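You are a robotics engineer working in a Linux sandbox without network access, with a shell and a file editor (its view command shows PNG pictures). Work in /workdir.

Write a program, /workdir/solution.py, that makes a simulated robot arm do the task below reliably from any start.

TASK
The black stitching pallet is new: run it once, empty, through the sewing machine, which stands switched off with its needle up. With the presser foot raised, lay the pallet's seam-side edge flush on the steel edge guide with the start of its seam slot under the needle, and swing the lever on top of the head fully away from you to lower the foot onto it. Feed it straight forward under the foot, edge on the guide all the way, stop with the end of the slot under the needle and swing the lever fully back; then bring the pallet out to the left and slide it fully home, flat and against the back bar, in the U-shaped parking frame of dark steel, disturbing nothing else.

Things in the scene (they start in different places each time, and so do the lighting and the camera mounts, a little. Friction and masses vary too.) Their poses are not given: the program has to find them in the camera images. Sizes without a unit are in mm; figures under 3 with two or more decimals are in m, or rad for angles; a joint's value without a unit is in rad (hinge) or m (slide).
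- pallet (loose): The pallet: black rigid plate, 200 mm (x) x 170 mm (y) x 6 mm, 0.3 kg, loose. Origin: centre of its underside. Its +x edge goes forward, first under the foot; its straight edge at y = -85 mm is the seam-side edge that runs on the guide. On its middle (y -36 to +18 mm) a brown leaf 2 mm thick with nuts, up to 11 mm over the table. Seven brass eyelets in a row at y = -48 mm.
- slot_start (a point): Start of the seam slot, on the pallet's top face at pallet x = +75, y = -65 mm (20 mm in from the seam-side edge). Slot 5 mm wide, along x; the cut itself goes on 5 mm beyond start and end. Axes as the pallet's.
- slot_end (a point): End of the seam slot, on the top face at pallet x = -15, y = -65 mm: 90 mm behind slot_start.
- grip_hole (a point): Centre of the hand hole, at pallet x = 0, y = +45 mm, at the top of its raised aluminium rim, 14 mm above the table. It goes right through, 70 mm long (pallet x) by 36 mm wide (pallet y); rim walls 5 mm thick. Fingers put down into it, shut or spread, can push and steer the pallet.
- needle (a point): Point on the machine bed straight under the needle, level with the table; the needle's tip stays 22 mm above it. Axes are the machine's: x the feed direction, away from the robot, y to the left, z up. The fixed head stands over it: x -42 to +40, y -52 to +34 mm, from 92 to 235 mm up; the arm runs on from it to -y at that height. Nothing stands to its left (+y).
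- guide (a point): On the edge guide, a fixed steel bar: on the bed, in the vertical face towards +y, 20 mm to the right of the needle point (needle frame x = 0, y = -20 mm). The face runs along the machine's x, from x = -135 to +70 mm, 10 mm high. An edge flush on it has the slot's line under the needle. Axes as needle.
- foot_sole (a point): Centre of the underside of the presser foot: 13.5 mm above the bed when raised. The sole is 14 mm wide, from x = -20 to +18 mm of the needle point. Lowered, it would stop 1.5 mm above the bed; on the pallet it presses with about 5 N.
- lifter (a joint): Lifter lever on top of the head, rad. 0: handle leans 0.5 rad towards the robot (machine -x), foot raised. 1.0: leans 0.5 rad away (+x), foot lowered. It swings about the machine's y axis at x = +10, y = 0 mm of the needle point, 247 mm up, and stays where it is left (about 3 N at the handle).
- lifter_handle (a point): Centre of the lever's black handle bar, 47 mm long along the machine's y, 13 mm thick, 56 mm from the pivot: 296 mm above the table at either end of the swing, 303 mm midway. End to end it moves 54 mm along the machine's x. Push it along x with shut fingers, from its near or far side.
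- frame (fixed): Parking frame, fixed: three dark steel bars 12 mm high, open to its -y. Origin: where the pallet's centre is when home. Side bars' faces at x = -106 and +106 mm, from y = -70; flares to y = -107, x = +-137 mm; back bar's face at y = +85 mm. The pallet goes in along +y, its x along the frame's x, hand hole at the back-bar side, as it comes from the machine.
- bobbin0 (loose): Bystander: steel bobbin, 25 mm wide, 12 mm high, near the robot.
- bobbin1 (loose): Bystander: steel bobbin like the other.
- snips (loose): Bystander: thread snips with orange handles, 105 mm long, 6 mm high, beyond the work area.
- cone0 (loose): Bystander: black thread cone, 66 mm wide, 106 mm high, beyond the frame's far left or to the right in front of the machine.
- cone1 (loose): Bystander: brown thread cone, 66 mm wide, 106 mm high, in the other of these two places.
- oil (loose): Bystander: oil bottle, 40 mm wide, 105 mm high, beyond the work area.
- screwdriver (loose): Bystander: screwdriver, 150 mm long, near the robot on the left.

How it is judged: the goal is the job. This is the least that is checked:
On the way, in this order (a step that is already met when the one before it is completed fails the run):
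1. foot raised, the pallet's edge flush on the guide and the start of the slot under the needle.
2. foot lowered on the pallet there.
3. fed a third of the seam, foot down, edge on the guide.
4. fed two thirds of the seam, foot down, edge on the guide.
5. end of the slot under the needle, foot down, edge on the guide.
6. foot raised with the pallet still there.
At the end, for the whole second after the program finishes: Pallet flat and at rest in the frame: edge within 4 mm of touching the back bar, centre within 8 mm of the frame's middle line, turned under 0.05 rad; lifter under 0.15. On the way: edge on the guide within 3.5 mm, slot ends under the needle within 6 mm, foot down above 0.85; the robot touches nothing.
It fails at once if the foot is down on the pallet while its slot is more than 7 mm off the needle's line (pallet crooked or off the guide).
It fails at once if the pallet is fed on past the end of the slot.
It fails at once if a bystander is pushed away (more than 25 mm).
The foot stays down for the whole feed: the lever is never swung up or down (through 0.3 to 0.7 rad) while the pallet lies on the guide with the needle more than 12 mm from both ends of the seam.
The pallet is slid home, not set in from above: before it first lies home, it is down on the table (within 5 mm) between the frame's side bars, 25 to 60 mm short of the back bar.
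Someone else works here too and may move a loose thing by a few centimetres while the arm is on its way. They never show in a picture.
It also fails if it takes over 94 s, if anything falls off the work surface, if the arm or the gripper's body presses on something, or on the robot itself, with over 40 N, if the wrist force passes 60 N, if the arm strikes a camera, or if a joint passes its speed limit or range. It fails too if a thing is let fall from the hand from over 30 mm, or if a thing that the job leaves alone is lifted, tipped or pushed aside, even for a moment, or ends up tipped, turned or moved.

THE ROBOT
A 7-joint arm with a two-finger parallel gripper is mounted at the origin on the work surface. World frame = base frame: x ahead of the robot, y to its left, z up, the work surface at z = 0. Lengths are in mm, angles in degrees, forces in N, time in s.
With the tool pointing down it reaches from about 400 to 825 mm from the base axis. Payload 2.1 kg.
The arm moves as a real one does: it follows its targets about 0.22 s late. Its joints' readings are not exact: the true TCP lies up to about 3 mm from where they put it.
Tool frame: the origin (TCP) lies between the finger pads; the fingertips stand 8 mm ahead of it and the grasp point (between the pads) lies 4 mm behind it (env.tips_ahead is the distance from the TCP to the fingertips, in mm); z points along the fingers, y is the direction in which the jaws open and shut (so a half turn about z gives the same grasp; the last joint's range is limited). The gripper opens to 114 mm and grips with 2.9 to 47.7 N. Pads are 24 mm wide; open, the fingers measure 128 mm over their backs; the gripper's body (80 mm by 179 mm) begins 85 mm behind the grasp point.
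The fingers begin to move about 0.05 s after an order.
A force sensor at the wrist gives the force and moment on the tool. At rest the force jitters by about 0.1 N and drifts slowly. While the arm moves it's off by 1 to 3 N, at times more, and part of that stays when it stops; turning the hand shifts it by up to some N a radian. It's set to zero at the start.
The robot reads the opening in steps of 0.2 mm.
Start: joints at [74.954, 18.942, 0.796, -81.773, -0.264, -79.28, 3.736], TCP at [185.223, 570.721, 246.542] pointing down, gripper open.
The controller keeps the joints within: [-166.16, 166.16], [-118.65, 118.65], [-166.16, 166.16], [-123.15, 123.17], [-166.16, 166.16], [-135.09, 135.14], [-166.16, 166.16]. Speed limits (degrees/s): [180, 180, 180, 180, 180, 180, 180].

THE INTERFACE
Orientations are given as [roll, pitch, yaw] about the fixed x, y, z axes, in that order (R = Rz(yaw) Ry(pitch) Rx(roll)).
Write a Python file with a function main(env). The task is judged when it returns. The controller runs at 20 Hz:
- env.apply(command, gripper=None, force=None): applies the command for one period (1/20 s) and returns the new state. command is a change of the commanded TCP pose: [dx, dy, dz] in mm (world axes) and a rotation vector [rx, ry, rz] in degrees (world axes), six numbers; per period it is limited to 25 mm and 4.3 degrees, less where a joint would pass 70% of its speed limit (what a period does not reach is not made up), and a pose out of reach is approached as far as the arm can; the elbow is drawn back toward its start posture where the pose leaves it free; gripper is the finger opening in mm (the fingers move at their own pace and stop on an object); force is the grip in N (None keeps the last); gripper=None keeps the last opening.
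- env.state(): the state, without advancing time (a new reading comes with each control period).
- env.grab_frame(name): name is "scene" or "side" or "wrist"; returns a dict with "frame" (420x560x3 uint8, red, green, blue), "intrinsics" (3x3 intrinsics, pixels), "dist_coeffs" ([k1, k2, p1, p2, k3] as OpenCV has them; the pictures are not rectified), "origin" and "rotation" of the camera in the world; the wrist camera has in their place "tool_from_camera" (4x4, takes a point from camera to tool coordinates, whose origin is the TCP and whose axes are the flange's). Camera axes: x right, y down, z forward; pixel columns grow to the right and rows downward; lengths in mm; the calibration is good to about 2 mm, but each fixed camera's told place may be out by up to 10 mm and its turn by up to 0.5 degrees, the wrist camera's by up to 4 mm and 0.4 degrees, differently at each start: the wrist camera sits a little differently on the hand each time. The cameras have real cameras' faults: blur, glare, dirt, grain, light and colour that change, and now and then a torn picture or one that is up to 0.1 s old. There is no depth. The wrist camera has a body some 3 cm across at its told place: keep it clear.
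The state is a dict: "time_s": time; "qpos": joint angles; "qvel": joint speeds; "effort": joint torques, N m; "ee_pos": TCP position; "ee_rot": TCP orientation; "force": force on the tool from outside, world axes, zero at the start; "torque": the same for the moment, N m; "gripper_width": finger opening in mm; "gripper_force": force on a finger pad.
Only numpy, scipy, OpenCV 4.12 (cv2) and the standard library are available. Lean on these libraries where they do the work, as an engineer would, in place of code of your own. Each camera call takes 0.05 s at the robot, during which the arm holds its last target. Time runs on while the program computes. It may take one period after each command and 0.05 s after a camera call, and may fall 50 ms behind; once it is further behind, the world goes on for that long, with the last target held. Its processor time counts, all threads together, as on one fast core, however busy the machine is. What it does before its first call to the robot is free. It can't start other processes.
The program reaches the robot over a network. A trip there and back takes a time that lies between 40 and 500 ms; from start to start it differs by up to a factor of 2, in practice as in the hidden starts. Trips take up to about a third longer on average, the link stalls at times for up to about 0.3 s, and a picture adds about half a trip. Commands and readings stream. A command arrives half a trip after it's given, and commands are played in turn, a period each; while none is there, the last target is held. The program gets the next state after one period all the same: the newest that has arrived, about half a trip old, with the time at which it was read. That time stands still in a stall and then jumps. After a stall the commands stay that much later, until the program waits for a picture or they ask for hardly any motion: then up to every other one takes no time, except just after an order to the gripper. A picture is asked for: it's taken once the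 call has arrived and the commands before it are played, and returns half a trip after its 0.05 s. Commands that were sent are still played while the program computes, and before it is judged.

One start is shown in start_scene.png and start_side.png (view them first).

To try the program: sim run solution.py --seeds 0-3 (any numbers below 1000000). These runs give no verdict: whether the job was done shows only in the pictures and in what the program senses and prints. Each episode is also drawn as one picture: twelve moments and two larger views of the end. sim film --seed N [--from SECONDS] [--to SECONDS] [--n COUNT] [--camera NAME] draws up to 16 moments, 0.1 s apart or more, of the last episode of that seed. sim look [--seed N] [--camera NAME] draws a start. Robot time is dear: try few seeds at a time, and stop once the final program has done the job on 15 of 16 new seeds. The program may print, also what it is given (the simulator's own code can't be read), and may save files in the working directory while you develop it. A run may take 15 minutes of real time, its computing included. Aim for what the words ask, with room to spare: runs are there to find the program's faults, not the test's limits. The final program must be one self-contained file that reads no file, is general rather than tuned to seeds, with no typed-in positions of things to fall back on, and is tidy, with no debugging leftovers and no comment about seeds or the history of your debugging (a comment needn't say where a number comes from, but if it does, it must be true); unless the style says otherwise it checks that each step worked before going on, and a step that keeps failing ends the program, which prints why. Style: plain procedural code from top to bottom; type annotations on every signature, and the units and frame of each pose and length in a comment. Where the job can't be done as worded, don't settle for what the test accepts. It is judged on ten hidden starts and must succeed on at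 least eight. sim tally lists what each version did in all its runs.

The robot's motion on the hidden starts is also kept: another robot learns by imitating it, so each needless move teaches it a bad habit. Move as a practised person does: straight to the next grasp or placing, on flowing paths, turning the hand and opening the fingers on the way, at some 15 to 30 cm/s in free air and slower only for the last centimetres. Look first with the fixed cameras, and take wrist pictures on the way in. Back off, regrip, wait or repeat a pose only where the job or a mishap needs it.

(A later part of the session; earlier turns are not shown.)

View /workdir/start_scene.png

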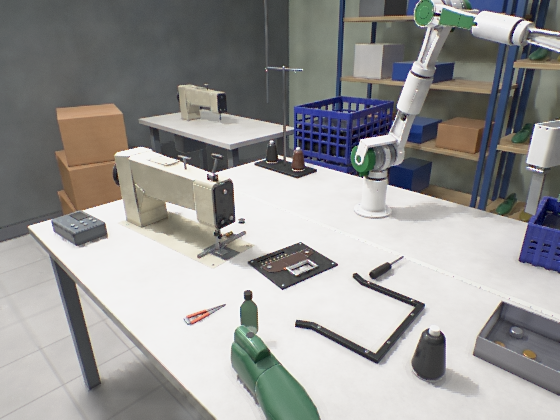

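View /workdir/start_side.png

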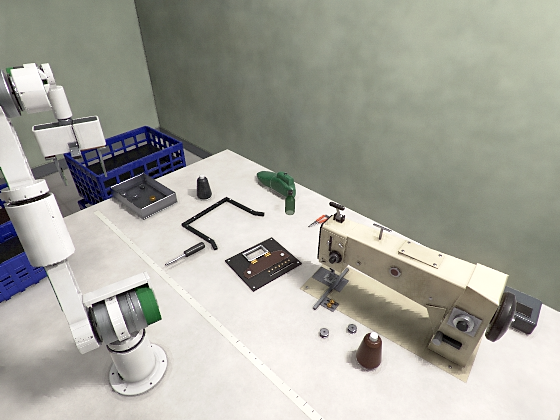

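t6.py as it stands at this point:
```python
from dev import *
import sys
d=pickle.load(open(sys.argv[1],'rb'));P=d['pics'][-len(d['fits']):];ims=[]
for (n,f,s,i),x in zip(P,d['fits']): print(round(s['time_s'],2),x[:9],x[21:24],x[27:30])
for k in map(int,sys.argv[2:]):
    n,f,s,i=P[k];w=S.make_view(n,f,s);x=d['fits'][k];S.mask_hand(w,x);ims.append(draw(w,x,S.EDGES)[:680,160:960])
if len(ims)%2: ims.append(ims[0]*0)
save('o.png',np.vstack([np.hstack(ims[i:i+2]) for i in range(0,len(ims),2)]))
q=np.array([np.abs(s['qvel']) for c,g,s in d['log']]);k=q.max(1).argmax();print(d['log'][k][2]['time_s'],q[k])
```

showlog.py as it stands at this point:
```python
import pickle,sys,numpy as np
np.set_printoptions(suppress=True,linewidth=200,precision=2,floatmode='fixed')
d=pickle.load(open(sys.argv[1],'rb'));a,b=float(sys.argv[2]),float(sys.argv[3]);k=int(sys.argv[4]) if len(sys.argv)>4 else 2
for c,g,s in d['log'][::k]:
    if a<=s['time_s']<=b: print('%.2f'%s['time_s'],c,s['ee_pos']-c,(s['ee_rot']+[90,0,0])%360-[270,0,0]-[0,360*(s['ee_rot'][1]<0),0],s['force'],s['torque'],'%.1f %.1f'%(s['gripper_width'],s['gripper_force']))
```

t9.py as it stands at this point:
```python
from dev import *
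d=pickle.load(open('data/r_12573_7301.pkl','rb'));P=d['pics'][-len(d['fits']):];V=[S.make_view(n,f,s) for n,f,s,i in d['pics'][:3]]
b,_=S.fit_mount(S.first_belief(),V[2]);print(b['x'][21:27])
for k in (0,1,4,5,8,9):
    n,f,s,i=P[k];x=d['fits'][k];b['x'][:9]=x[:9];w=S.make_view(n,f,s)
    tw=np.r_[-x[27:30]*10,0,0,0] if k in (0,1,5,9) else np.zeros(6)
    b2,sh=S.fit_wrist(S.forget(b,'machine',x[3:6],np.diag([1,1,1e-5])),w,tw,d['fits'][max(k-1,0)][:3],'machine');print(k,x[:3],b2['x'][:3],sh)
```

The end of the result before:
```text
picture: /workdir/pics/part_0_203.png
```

```bash
cd /workdir && sim film --seed 203 --from 25.5 --to 30 --n 12 --camera wrist; cat percep.py motion.py wrap.py > devrun.py; sim run devrun.py --seeds 203
```

```text
picture: /workdir/pics/part_1_203.png
seed 203: ran (29.8 s, 1.2 s of it while the program computed)
  peaks (forces smoothed over 0.04 s; joint_speed as a share of its limit): {'wrist_N': 43.95, 'joint_speed': 0.23}; upsets: ['pallet was moved 23 mm at 3.9 s']
  printed:
    survey [0.94 1.   0.91 0.94] [ 505.54    46.91    -0.042  625.366 -182.993   -0.092  572.17   361.182   -0.132] [-0.65 -0.53 -2.46]
    look 3.98 [0.6 1. ] [ 488.592   63.539   -0.023  619.81  -183.626   -0.093  567.516  360.96    -0.133] hand [-1.3  4.9  4.9] v [ 27. -93. -95.]
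    look 5.1 [0.69 0.  ] [ 487.239   64.112   -0.033  619.607 -183.587   -0.093  567.349  361.01    -0.133] hand [ 3.5 -0.6  8.7] v [ -42.    7. -105.]
    spread 6.2 56.446 [-0.1 -0.2  0.7] [488.31 109.2   13.26]
    look 6.38 [0.81 0.  ] [ 486.233   63.58    -0.031  619.616 -183.764   -0.093  567.358  360.853   -0.133] hand [ 0.  -0.   1.8] v [-0.  0. -0.]
    hold [ 0.6693 45.6626 -0.0042] in machine [-155.685  233.949    0.062]
    push the edge guide 8.38 1.05 [-0.6  0.9 -2.3] [ 0.02  0.03 -0.  ]
    look 8.5 [0.81 0.1 ] [ 550.409 -113.343   -0.093  619.484 -182.957   -0.092  567.141  361.502   -0.133] hand [-0.1  0.4  1.9] v [ 1. -5. -2.]
    hold [ 0.759  45.3229  0.0026] in machine [-75.185  62.966  -0.001]
    along 8.8 [-74.811  64.573  -0.003] [-1.5  2.4 -1.9]
    look 11.18 [0.95 0.4 ] [ 552.371 -114.919   -0.09   619.538 -184.364   -0.091  567.068  360.149   -0.132] hand [-0.1  0.5 -0.9] v [ 2. -5.  1.]
    Pallet at the needle: +1.8 mm along the seam, -2.0 mm across it, turned +0.002 rad.
    push the lever's end 12.32 -1.23 [-7.2  0.6 -2.4] [ 0.25  1.9  -0.02]
    Lever swung away: stop felt -1.2 mm from where it should be.
    look 14.2 [0.63 0.6 ] [ 551.535 -113.875   -0.088  618.426 -183.824   -0.091  566.05   360.635   -0.133] hand [ 1.2  0.1 10.3] v [ -14.   -5. -128.]
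    spread 15.3 56.446 [-0.1 -0.1  0.3] [555.84 -69.09  13.3 ]
    look 15.47 [0.81 0.  ] [ 551.276 -113.846   -0.087  618.421 -183.858   -0.091  566.051  360.609   -0.133] hand [ 0.  -0.   1.9] v [-0.  0. -0.]
    hold [ 0.6279 44.9879 -0.0026] in machine [-73.222  63.628   0.003]
      feed [-73.224  63.625   0.003] [ 0.7 -0.2  0.6] [ 0.02  0.11 -0.03] 1.0 0.6 13.3 [179.93  -0.01]
      feed [-73.292  63.388   0.007] [-0.9  0.5  0.8] [ 0.15  0.05 -0.26] 1.6 0.6 13.36 [-179.92   -0.06]
      feed [-68.485  62.91    0.011] [-11.2   5.6   7.9] [ 0.89  1.09 -0.4 ] 3.9 0.95 13.73 [-179.6    -0.26]
      feed [-53.386  62.902   0.012] [-9.6  5.1  4.8] [ 0.86  0.99 -0.48] 6.7 1.81 13.57 [-179.71   -0.32]
      feed [-36.714  62.959   0.012] [-8.   4.2  1.8] [ 0.79  0.84 -0.55] 8.0 1.94 13.55 [-179.74   -0.33]
      feed [-21.119  63.017   0.012] [-7.4  4.5  0.7] [ 0.77  0.75 -0.56] 8.4 1.53 13.51 [-179.75   -0.33]
      feed [-6.424 63.07   0.012] [-6.8  3.9  0.8] [ 0.74  0.69 -0.57] 8.4 0.93 13.37 [-179.81   -0.33]
      feed [ 5.426 63.126  0.012] [-7.1  4.1  1.6] [ 0.74  0.66 -0.59] 8.4 0.6 13.21 [-179.86   -0.33]
    look 17.65 [0.8 0. ] [ 639.711 -122.316   -0.081  618.416 -183.899   -0.091  566.053  360.576   -0.133] hand [-0.2  0.   2.2] v [ 2. -0.  0.]
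    hold [ 0.8781 44.9163 -0.0009] in machine [15.615 63.263  0.01 ]
    along 17.65 [15.615 63.263  0.01 ] [-8.   4.5  2.5]
    look 20.43 [0.91 0.4 ] [ 640.438 -121.9     -0.084  618.348 -183.951   -0.091  566.065  360.588   -0.133] hand [0.1 1.1 1. ] v [ 1. -9.  0.]
    Pallet at the needle: +1.3 mm along the seam, -1.2 mm across it, turned +0.007 rad.
    push the lever's end 21.62 0.23 [ 6.4  0.  -2.8] [-0.01 -1.68  0.05]
    Lever swung back: stop felt +0.2 mm from where it should be.
    look 23.4 [0.73 0.  ] [ 640.313 -122.124   -0.083  618.242 -183.932   -0.091  565.977  360.611   -0.133] hand [ 0.5  1.  11.1] v [  -5.  -12. -125.]
    spread 24.5 56.446 [ 0.  -0.1  0.2] [644.27 -77.45  13.33]
    look 24.68 [0.8 0. ] [ 639.995 -122.325   -0.082  618.237 -183.968   -0.091  565.979  360.584   -0.133] hand [ 0.  -0.   2.2] v [-0.  0. -0.]
    hold [ 0.5952 45.0783 -0.0026] in machine [16.039 63.373  0.01 ]
    look 27.05 [0.77 0.36] [ 539.189  170.524   -0.133  618.224 -183.998   -0.092  564.807  359.657   -0.13 ] hand [-0.9 -9.4  1.1] v [ 13. 131.  -1.]
    Stopped: the hand or the pallet ran into something.
    /workdir/data/r_12369_7259.pkl
seed 203 drawn, picture: /workdir/pics/film_40_203.png
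1 run
```

```bash
cd /workdir && python t6.py data/r_12369_7259.pkl 0 9 9 8; python showlog.py data/r_12369_7259.pkl 26 30 2; cat dev.py; grep -n DEV percep.py motion.py
```

View /workdir/pics/o.png

```text
3.98 [ 488.592   63.539   -0.023  619.81  -183.626   -0.093  567.516  360.96    -0.133] [-0.295 -0.875 -2.574] [-1.322  4.914  4.865]
5.1 [ 487.239   64.112   -0.033  619.607 -183.587   -0.093  567.349  361.01    -0.133] [-0.315 -0.733 -2.565] [ 3.495 -0.59   8.663]
6.38 [ 486.233   63.58    -0.031  619.616 -183.764   -0.093  567.358  360.853   -0.133] [-0.22  -0.721 -2.626] [ 0.001 -0.011  1.801]
8.5 [ 550.409 -113.343   -0.093  619.484 -182.957   -0.092  567.141  361.502   -0.133] [-0.176 -0.706 -2.664] [-0.076  0.429  1.94 ]
11.18 [ 552.371 -114.919   -0.09   619.538 -184.364   -0.091  567.068  360.149   -0.132] [-0.083 -0.745 -2.68 ] [-0.123  0.504 -0.907]
14.2 [ 551.535 -113.875   -0.088  618.426 -183.824   -0.091  566.05   360.635   -0.133] [-0.117 -0.467 -2.655] [ 1.18   0.141 10.27 ]
15.47 [ 551.276 -113.846   -0.087  618.421 -183.858   -0.091  566.051  360.609   -0.133] [-0.041 -0.454 -2.707] [ 0.003 -0.005  1.852]
17.65 [ 639.711 -122.316   -0.081  618.416 -183.899   -0.091  566.053  360.576   -0.133] [ 0.049 -0.447 -2.767] [-0.215  0.032  2.199]
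20.43 [ 640.438 -121.9     -0.084  618.348 -183.951   -0.091  566.065  360.588   -0.133] [ 0.023 -0.469 -2.78 ] [0.054 1.072 0.97 ]
23.4 [ 640.313 -122.124   -0.083  618.242 -183.932   -0.091  565.977  360.611   -0.133] [ 0.014 -0.438 -2.776] [ 0.482  1.033 11.08 ]
24.68 [ 639.995 -122.325   -0.082  618.237 -183.968   -0.091  565.979  360.584   -0.133] [ 0.09  -0.423 -2.83 ] [ 0.007 -0.006  2.173]
27.05 [ 539.189  170.524   -0.133  618.224 -183.998   -0.092  564.807  359.657   -0.13 ] [ 0.128 -0.364 -2.857] [-0.935 -9.411  1.123]
13.125 [14.888 19.764  1.019 39.787  0.558 13.782 13.46 ]
26.02 [561.70 101.91  13.93] [ 10.79 -40.72  -0.37] [ 0.10  0.01 83.39] [ 0.62 -1.85  0.67] [-0.35 -0.46 -0.10] 56.4 40.0
26.12 [558.07 118.34  13.93] [  9.74 -41.36  -0.34] [ 0.10  0.02 83.16] [-0.15 -1.79  0.64] [-0.34 -0.46 -0.11] 56.4 40.0
26.23 [554.89 134.86  13.93] [  8.62 -42.17  -0.33] [ 0.11  0.03 82.91] [ 0.12 -1.87  0.01] [-0.34 -0.45 -0.09] 56.4 40.0
26.32 [552.20 151.47  13.93] [  7.41 -43.17  -0.32] [ 0.11  0.06 82.68] [-0.45 -2.31  0.75] [-0.33 -0.45 -0.11] 56.4 40.0
26.43 [550.10 168.16  13.93] [  6.11 -44.02  -0.33] [ 0.11  0.09 82.47] [ 0.63 -1.43 -0.80] [-0.33 -0.45 -0.11] 56.4 40.0
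26.52 [548.68 184.93  13.93] [  3.87 -44.73  -0.35] [ 0.10  0.10 82.32] [ 1.09 -0.91  0.07] [-0.34 -0.48 -0.11] 56.4 40.0
26.62 [548.05 201.75  13.93] [  0.33 -44.97  -0.11] [ 0.21  0.10 82.21] [ 0.14 -0.70 -1.17] [-0.27 -0.26 -0.10] 56.4 39.9
26.73 [548.32 217.21  13.93] [ -2.47 -42.00   0.03] [ 0.30 -0.12 81.99] [-0.71 -1.35 -0.84] [-0.29 -0.29 -0.10] 56.4 40.0
26.82 [549.14 228.87  13.93] [ -4.53 -37.05   0.09] [ 0.33 -0.11 81.92] [ 0.05 -1.71 -0.85] [-0.32 -0.23 -0.09] 56.4 39.9
26.93 [550.03 236.68  13.93] [ -4.73 -28.80  -0.00] [ 0.27 -0.12 81.99] [-0.59 -1.33 -1.15] [-0.22 -0.18 -0.09] 56.4 39.9
27.20 [550.77 245.43  13.93] [-2.98 -9.76 -0.26] [ 0.12 -0.09 82.29] [-0.06  0.22 -1.74] [-0.09 -0.11 -0.08] 56.4 39.9
27.30 [552.36 259.96  13.93] [ -4.22 -23.74  -0.08] [ 0.26  0.10 82.18] [-0.58 -0.48 -0.75] [-0.07 -0.13 -0.01] 56.4 40.0
27.40 [554.48 276.18  13.93] [ -5.29 -38.04   0.00] [ 0.34  0.41 81.66] [-2.75 -3.11  1.02] [-0.63  0.14 -0.25] 56.4 40.0
27.50 [556.60 292.40  13.93] [ -7.43 -52.51  -0.03] [ 0.51  1.37 81.13] [ -8.95 -11.03   7.76] [-2.07  0.90 -0.72] 56.4 40.1
27.60 [558.73 308.62  14.25] [-10.16 -63.19  -1.07] [ 0.91  2.13 80.40] [-13.23 -15.92   8.58] [-3.48  1.71 -1.10] 56.3 39.9
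27.70 [560.85 324.84  15.00] [-12.88 -73.59  -2.14] [ 1.37  3.04 79.83] [-16.56 -22.23  14.85] [-4.92  3.19 -1.32] 56.1 39.6
27.80 [559.13 315.03  14.59] [-11.24 -56.22  -2.05] [ 1.81  3.76 79.38] [-19.19 -26.39  17.92] [-5.55  4.59 -1.41] 55.6 39.3
27.90 [557.41 305.21  16.24] [ -9.68 -40.47  -3.81] [ 2.04  4.34 78.57] [-22.99 -30.40  23.35] [-6.49  5.22 -1.89] 55.4 50.6
28.00 [555.70 295.40  18.36] [ -8.05 -29.99  -5.92] [ 2.07  4.37 78.39] [-23.50 -28.54  22.63] [-6.13  5.30 -1.82] 55.4 50.1
28.10 [553.98 285.59  18.58] [ -6.40 -19.52  -6.06] [ 2.01  4.04 78.08] [-19.66 -25.55  13.91] [-5.35  4.54 -1.87] 55.4 49.9
28.20 [552.26 275.78  18.52] [-4.80 -9.78 -5.96] [ 1.79  3.33 78.03] [-15.35 -19.40   7.55] [-4.03  3.83 -1.77] 55.4 49.0
28.30 [550.55 265.97  18.46] [-3.85  0.57 -5.86] [ 1.66  2.39 78.47] [-12.15 -13.07   3.33] [-2.80  2.88 -1.23] 55.4 45.3
28.40 [548.83 256.16  18.39] [-2.26 10.77 -5.70] [ 1.37  1.48 78.66] [-7.17 -6.95 -1.85] [-1.37  2.00 -1.06] 55.4 43.5
from tools import save
import percep as S, numpy as np, cv2, pickle, glob, time, collections
np.set_printoptions(precision=3,suppress=True,linewidth=200)
def draw(view,x,names,Z=2):
    im=cv2.resize((255*np.clip(view['image']/1.4,0,1)**.8).astype(np.uint8),None,fx=Z,fy=Z,interpolation=cv2.INTER_CUBIC)
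    for n in names:
        p,px,nr,sg=S.edge_samples(view,x,n)
        if not len(p): continue
        o=S.edge_offsets(view['image'],px,nr,sg,2)
        for u,oo in zip(px,o):
            cv2.circle(im,(int((u[0]+.5)*Z),int((u[1]+.5)*Z)),1,(0,255,0) if abs(oo)<1 else (255,0,0),-1)
    return im
stats=collections.defaultdict(list)
def stat(view,x,names):
    for n in names:
        p,px,nr,sg=S.edge_samples(view,x,n)
        if not len(p): continue
        o=S.edge_offsets(view['image'],px,nr,sg,4)/view['scale']
        for i in set(view['ids']):
            v=o[view['ids']==i];v=v[np.isfinite(v)]
            if len(v): stats[(n,int(i),view['name'])].append(np.median(v))
def report():
    for k in sorted(stats):
        v=np.array(stats[k]);e=S.finger_edges(0)[k[1]] if k[0]=='hand' else S.EDGES[k[0]][k[1]]
        print(k,e[:6].round(1).tolist(),len(v),'med %.2f mad %.2f'%(np.median(v),np.median(abs(v-np.median(v)))))
percep.py:209:    view["ids"] = np.repeat(np.arange(len(counts)), counts)  #DEV
percep.py:221:    view["ids"] = view["ids"][keep]; view["scale"] = np.sum(normals * outward, axis=1)[keep]  #DEV
motion.py:161:        print("look", round(robot["states"][-1]["time_s"], 2), np.round(list(shares.values()), 2), belief["x"][:9].round(3), "hand", belief["x"][27:30].round(1), "v", hand_twist(robot)[:3].round(0))  #DEV
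motion.py:162:        robot["env"].fits.append((view, belief["x"]))  #DEV
motion.py:194:            print("survey", np.round([*shares.values(), share], 2), belief["x"][:9].round(3), calibrated["x"][21:24].round(2))  #DEV
motion.py:229:    print("spread", round(state["time_s"], 2), state["gripper_width"], felt_force(robot).round(1), state["ee_pos"].round(2))  #DEV
motion.py:260:    print("hold", robot["hold"].round(4), "in machine", relative(estimate(robot, "machine"), estimate(robot, "pallet")).round(3))  #DEV
motion.py:301:        print("push", what, round(robot["states"][-1]["time_s"], 2), reached.round(2), felt_force(robot).round(1), robot["states"][-1]["torque"].round(2))  #DEV
motion.py:312:        print("along", round(robot["states"][-1]["time_s"], 2), relative(machine, held_pallet(robot)).round(3), felt_force(robot).round(1))  #DEV
motion.py:367:        if len(robot["states"]) % 4 == 0: print("  feed", relative(machine, held_pallet(robot)).round(3), felt_force(robot).round(1), robot["states"][-1]["torque"].round(2), round(lead, 1), round(robot["ease"], 2), robot["states"][-1]["ee_pos"][2].round(2), robot["states"][-1]["ee_rot"][:2].round(2))  #DEV
```

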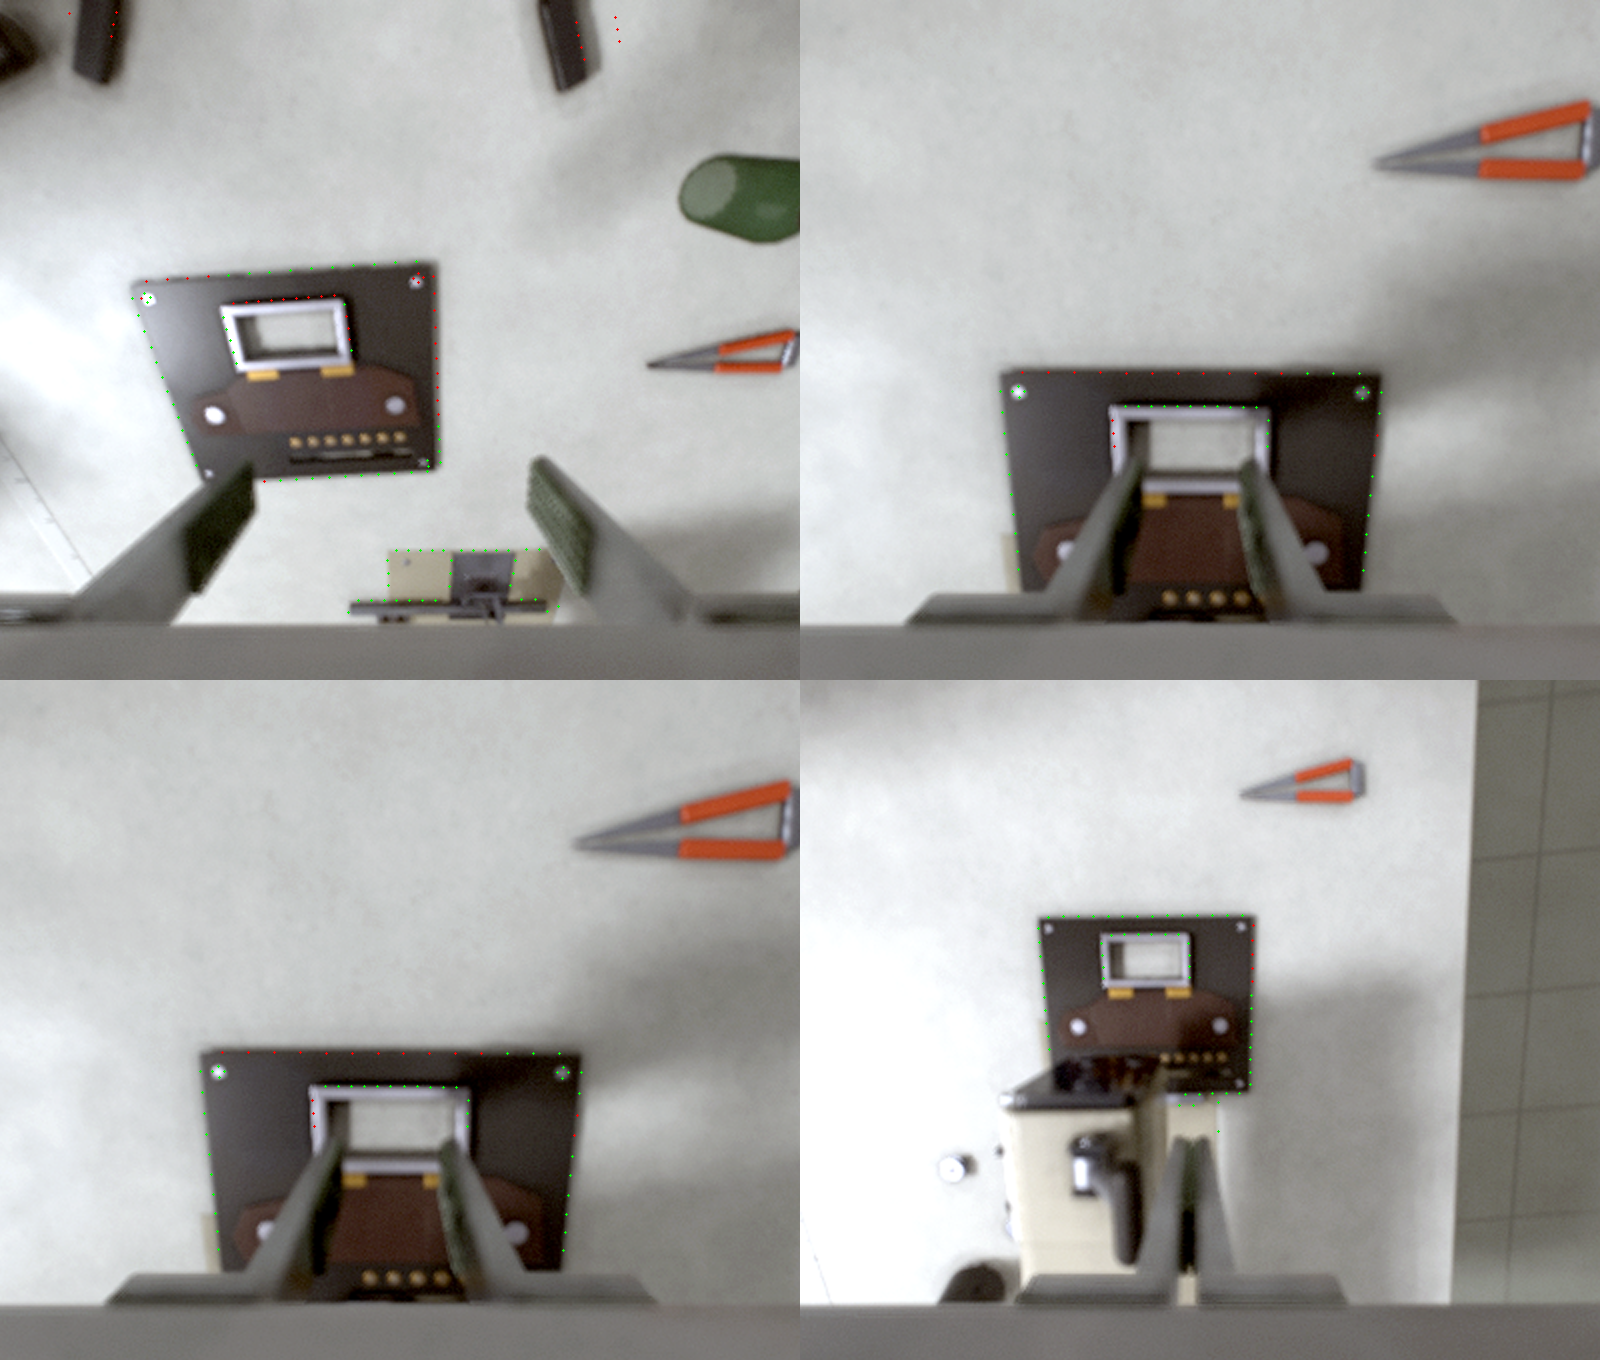

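```bash
cd /workdir && cat > t9.py <<'E'
from dev import *
import sys
d=pickle.load(open(sys.argv[1],'rb'))
V=[S.make_view(n,f,s) for n,f,s,i in d['pics'][:3]]
b,sh=S.fit_fixed(S.first_belief(),V[:2]);print(sh,b['x'][:21].round(3),np.sqrt(np.diag(b['cov']))[:9])
low, high = np.array([300.0, -500.0]), np.array([820.0, 600.0])
print(S.search(V[:2],np.zeros(33),'frame',low,high,np.arange(len(S.YAWS))))
ims=[]
for v in V[:2]:
    im=draw(v,b['x'],S.EDGES,4);c=S.project(v,b['x'],'frame',np.zeros((1,3)))[0]*4
    ims.append(cv2.getRectSubPix(im,(800,600),(float(c[0]),float(c[1]))))
n,f,s,i=d['pics'][-1];w=S.make_view(n,f,s);x=d['fits'][-1];S.mask_hand(w,x)
save('o.png',np.vstack([np.hstack(ims),np.pad(draw(w,x,S.EDGES)[:700],((0,0),(0,480),(0,0)))]))
E
python t9.py data/r_12369_7259.pkl; ls data | wc -l; ls data | head -80
```

View /workdir/pics/o.png

```text
{'pallet': 0.9411764705882353, 'machine': 1.0, 'frame': 0.9142857142857143} [ 505.54    46.91    -0.042  625.366 -182.993   -0.092  572.17   361.182   -0.132   -0.492    3.062    2.429    0.004    0.001   -0.001    0.422   -3.153   -0.264    0.004   -0.001   -0.003] [4.311 4.002 0.01  4.463 4.125 0.005 4.284 4.073 0.006]
[array([568.  , 352.  ,  -0.07]), array([564.  , 360.  ,  -0.14])]
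20
p0_0_1115.pkl
p0_0_1116.pkl
p0_2_1444.pkl
p0_2_1445.pkl
p0_2_1446.pkl
p0_2_1447.pkl
p0_6_2105.pkl
p0_6_2108.pkl
p1_2445.pkl
p2_3528.pkl
p2_3529.pkl
r_12149_7146.pkl
r_12217_7284.pkl
r_12243_7260.pkl
r_12299_7188.pkl
r_12369_7259.pkl
r_12374_7472.pkl
r_12397_7378.pkl
r_12554_7546.pkl
r_12573_7301.pkl
```

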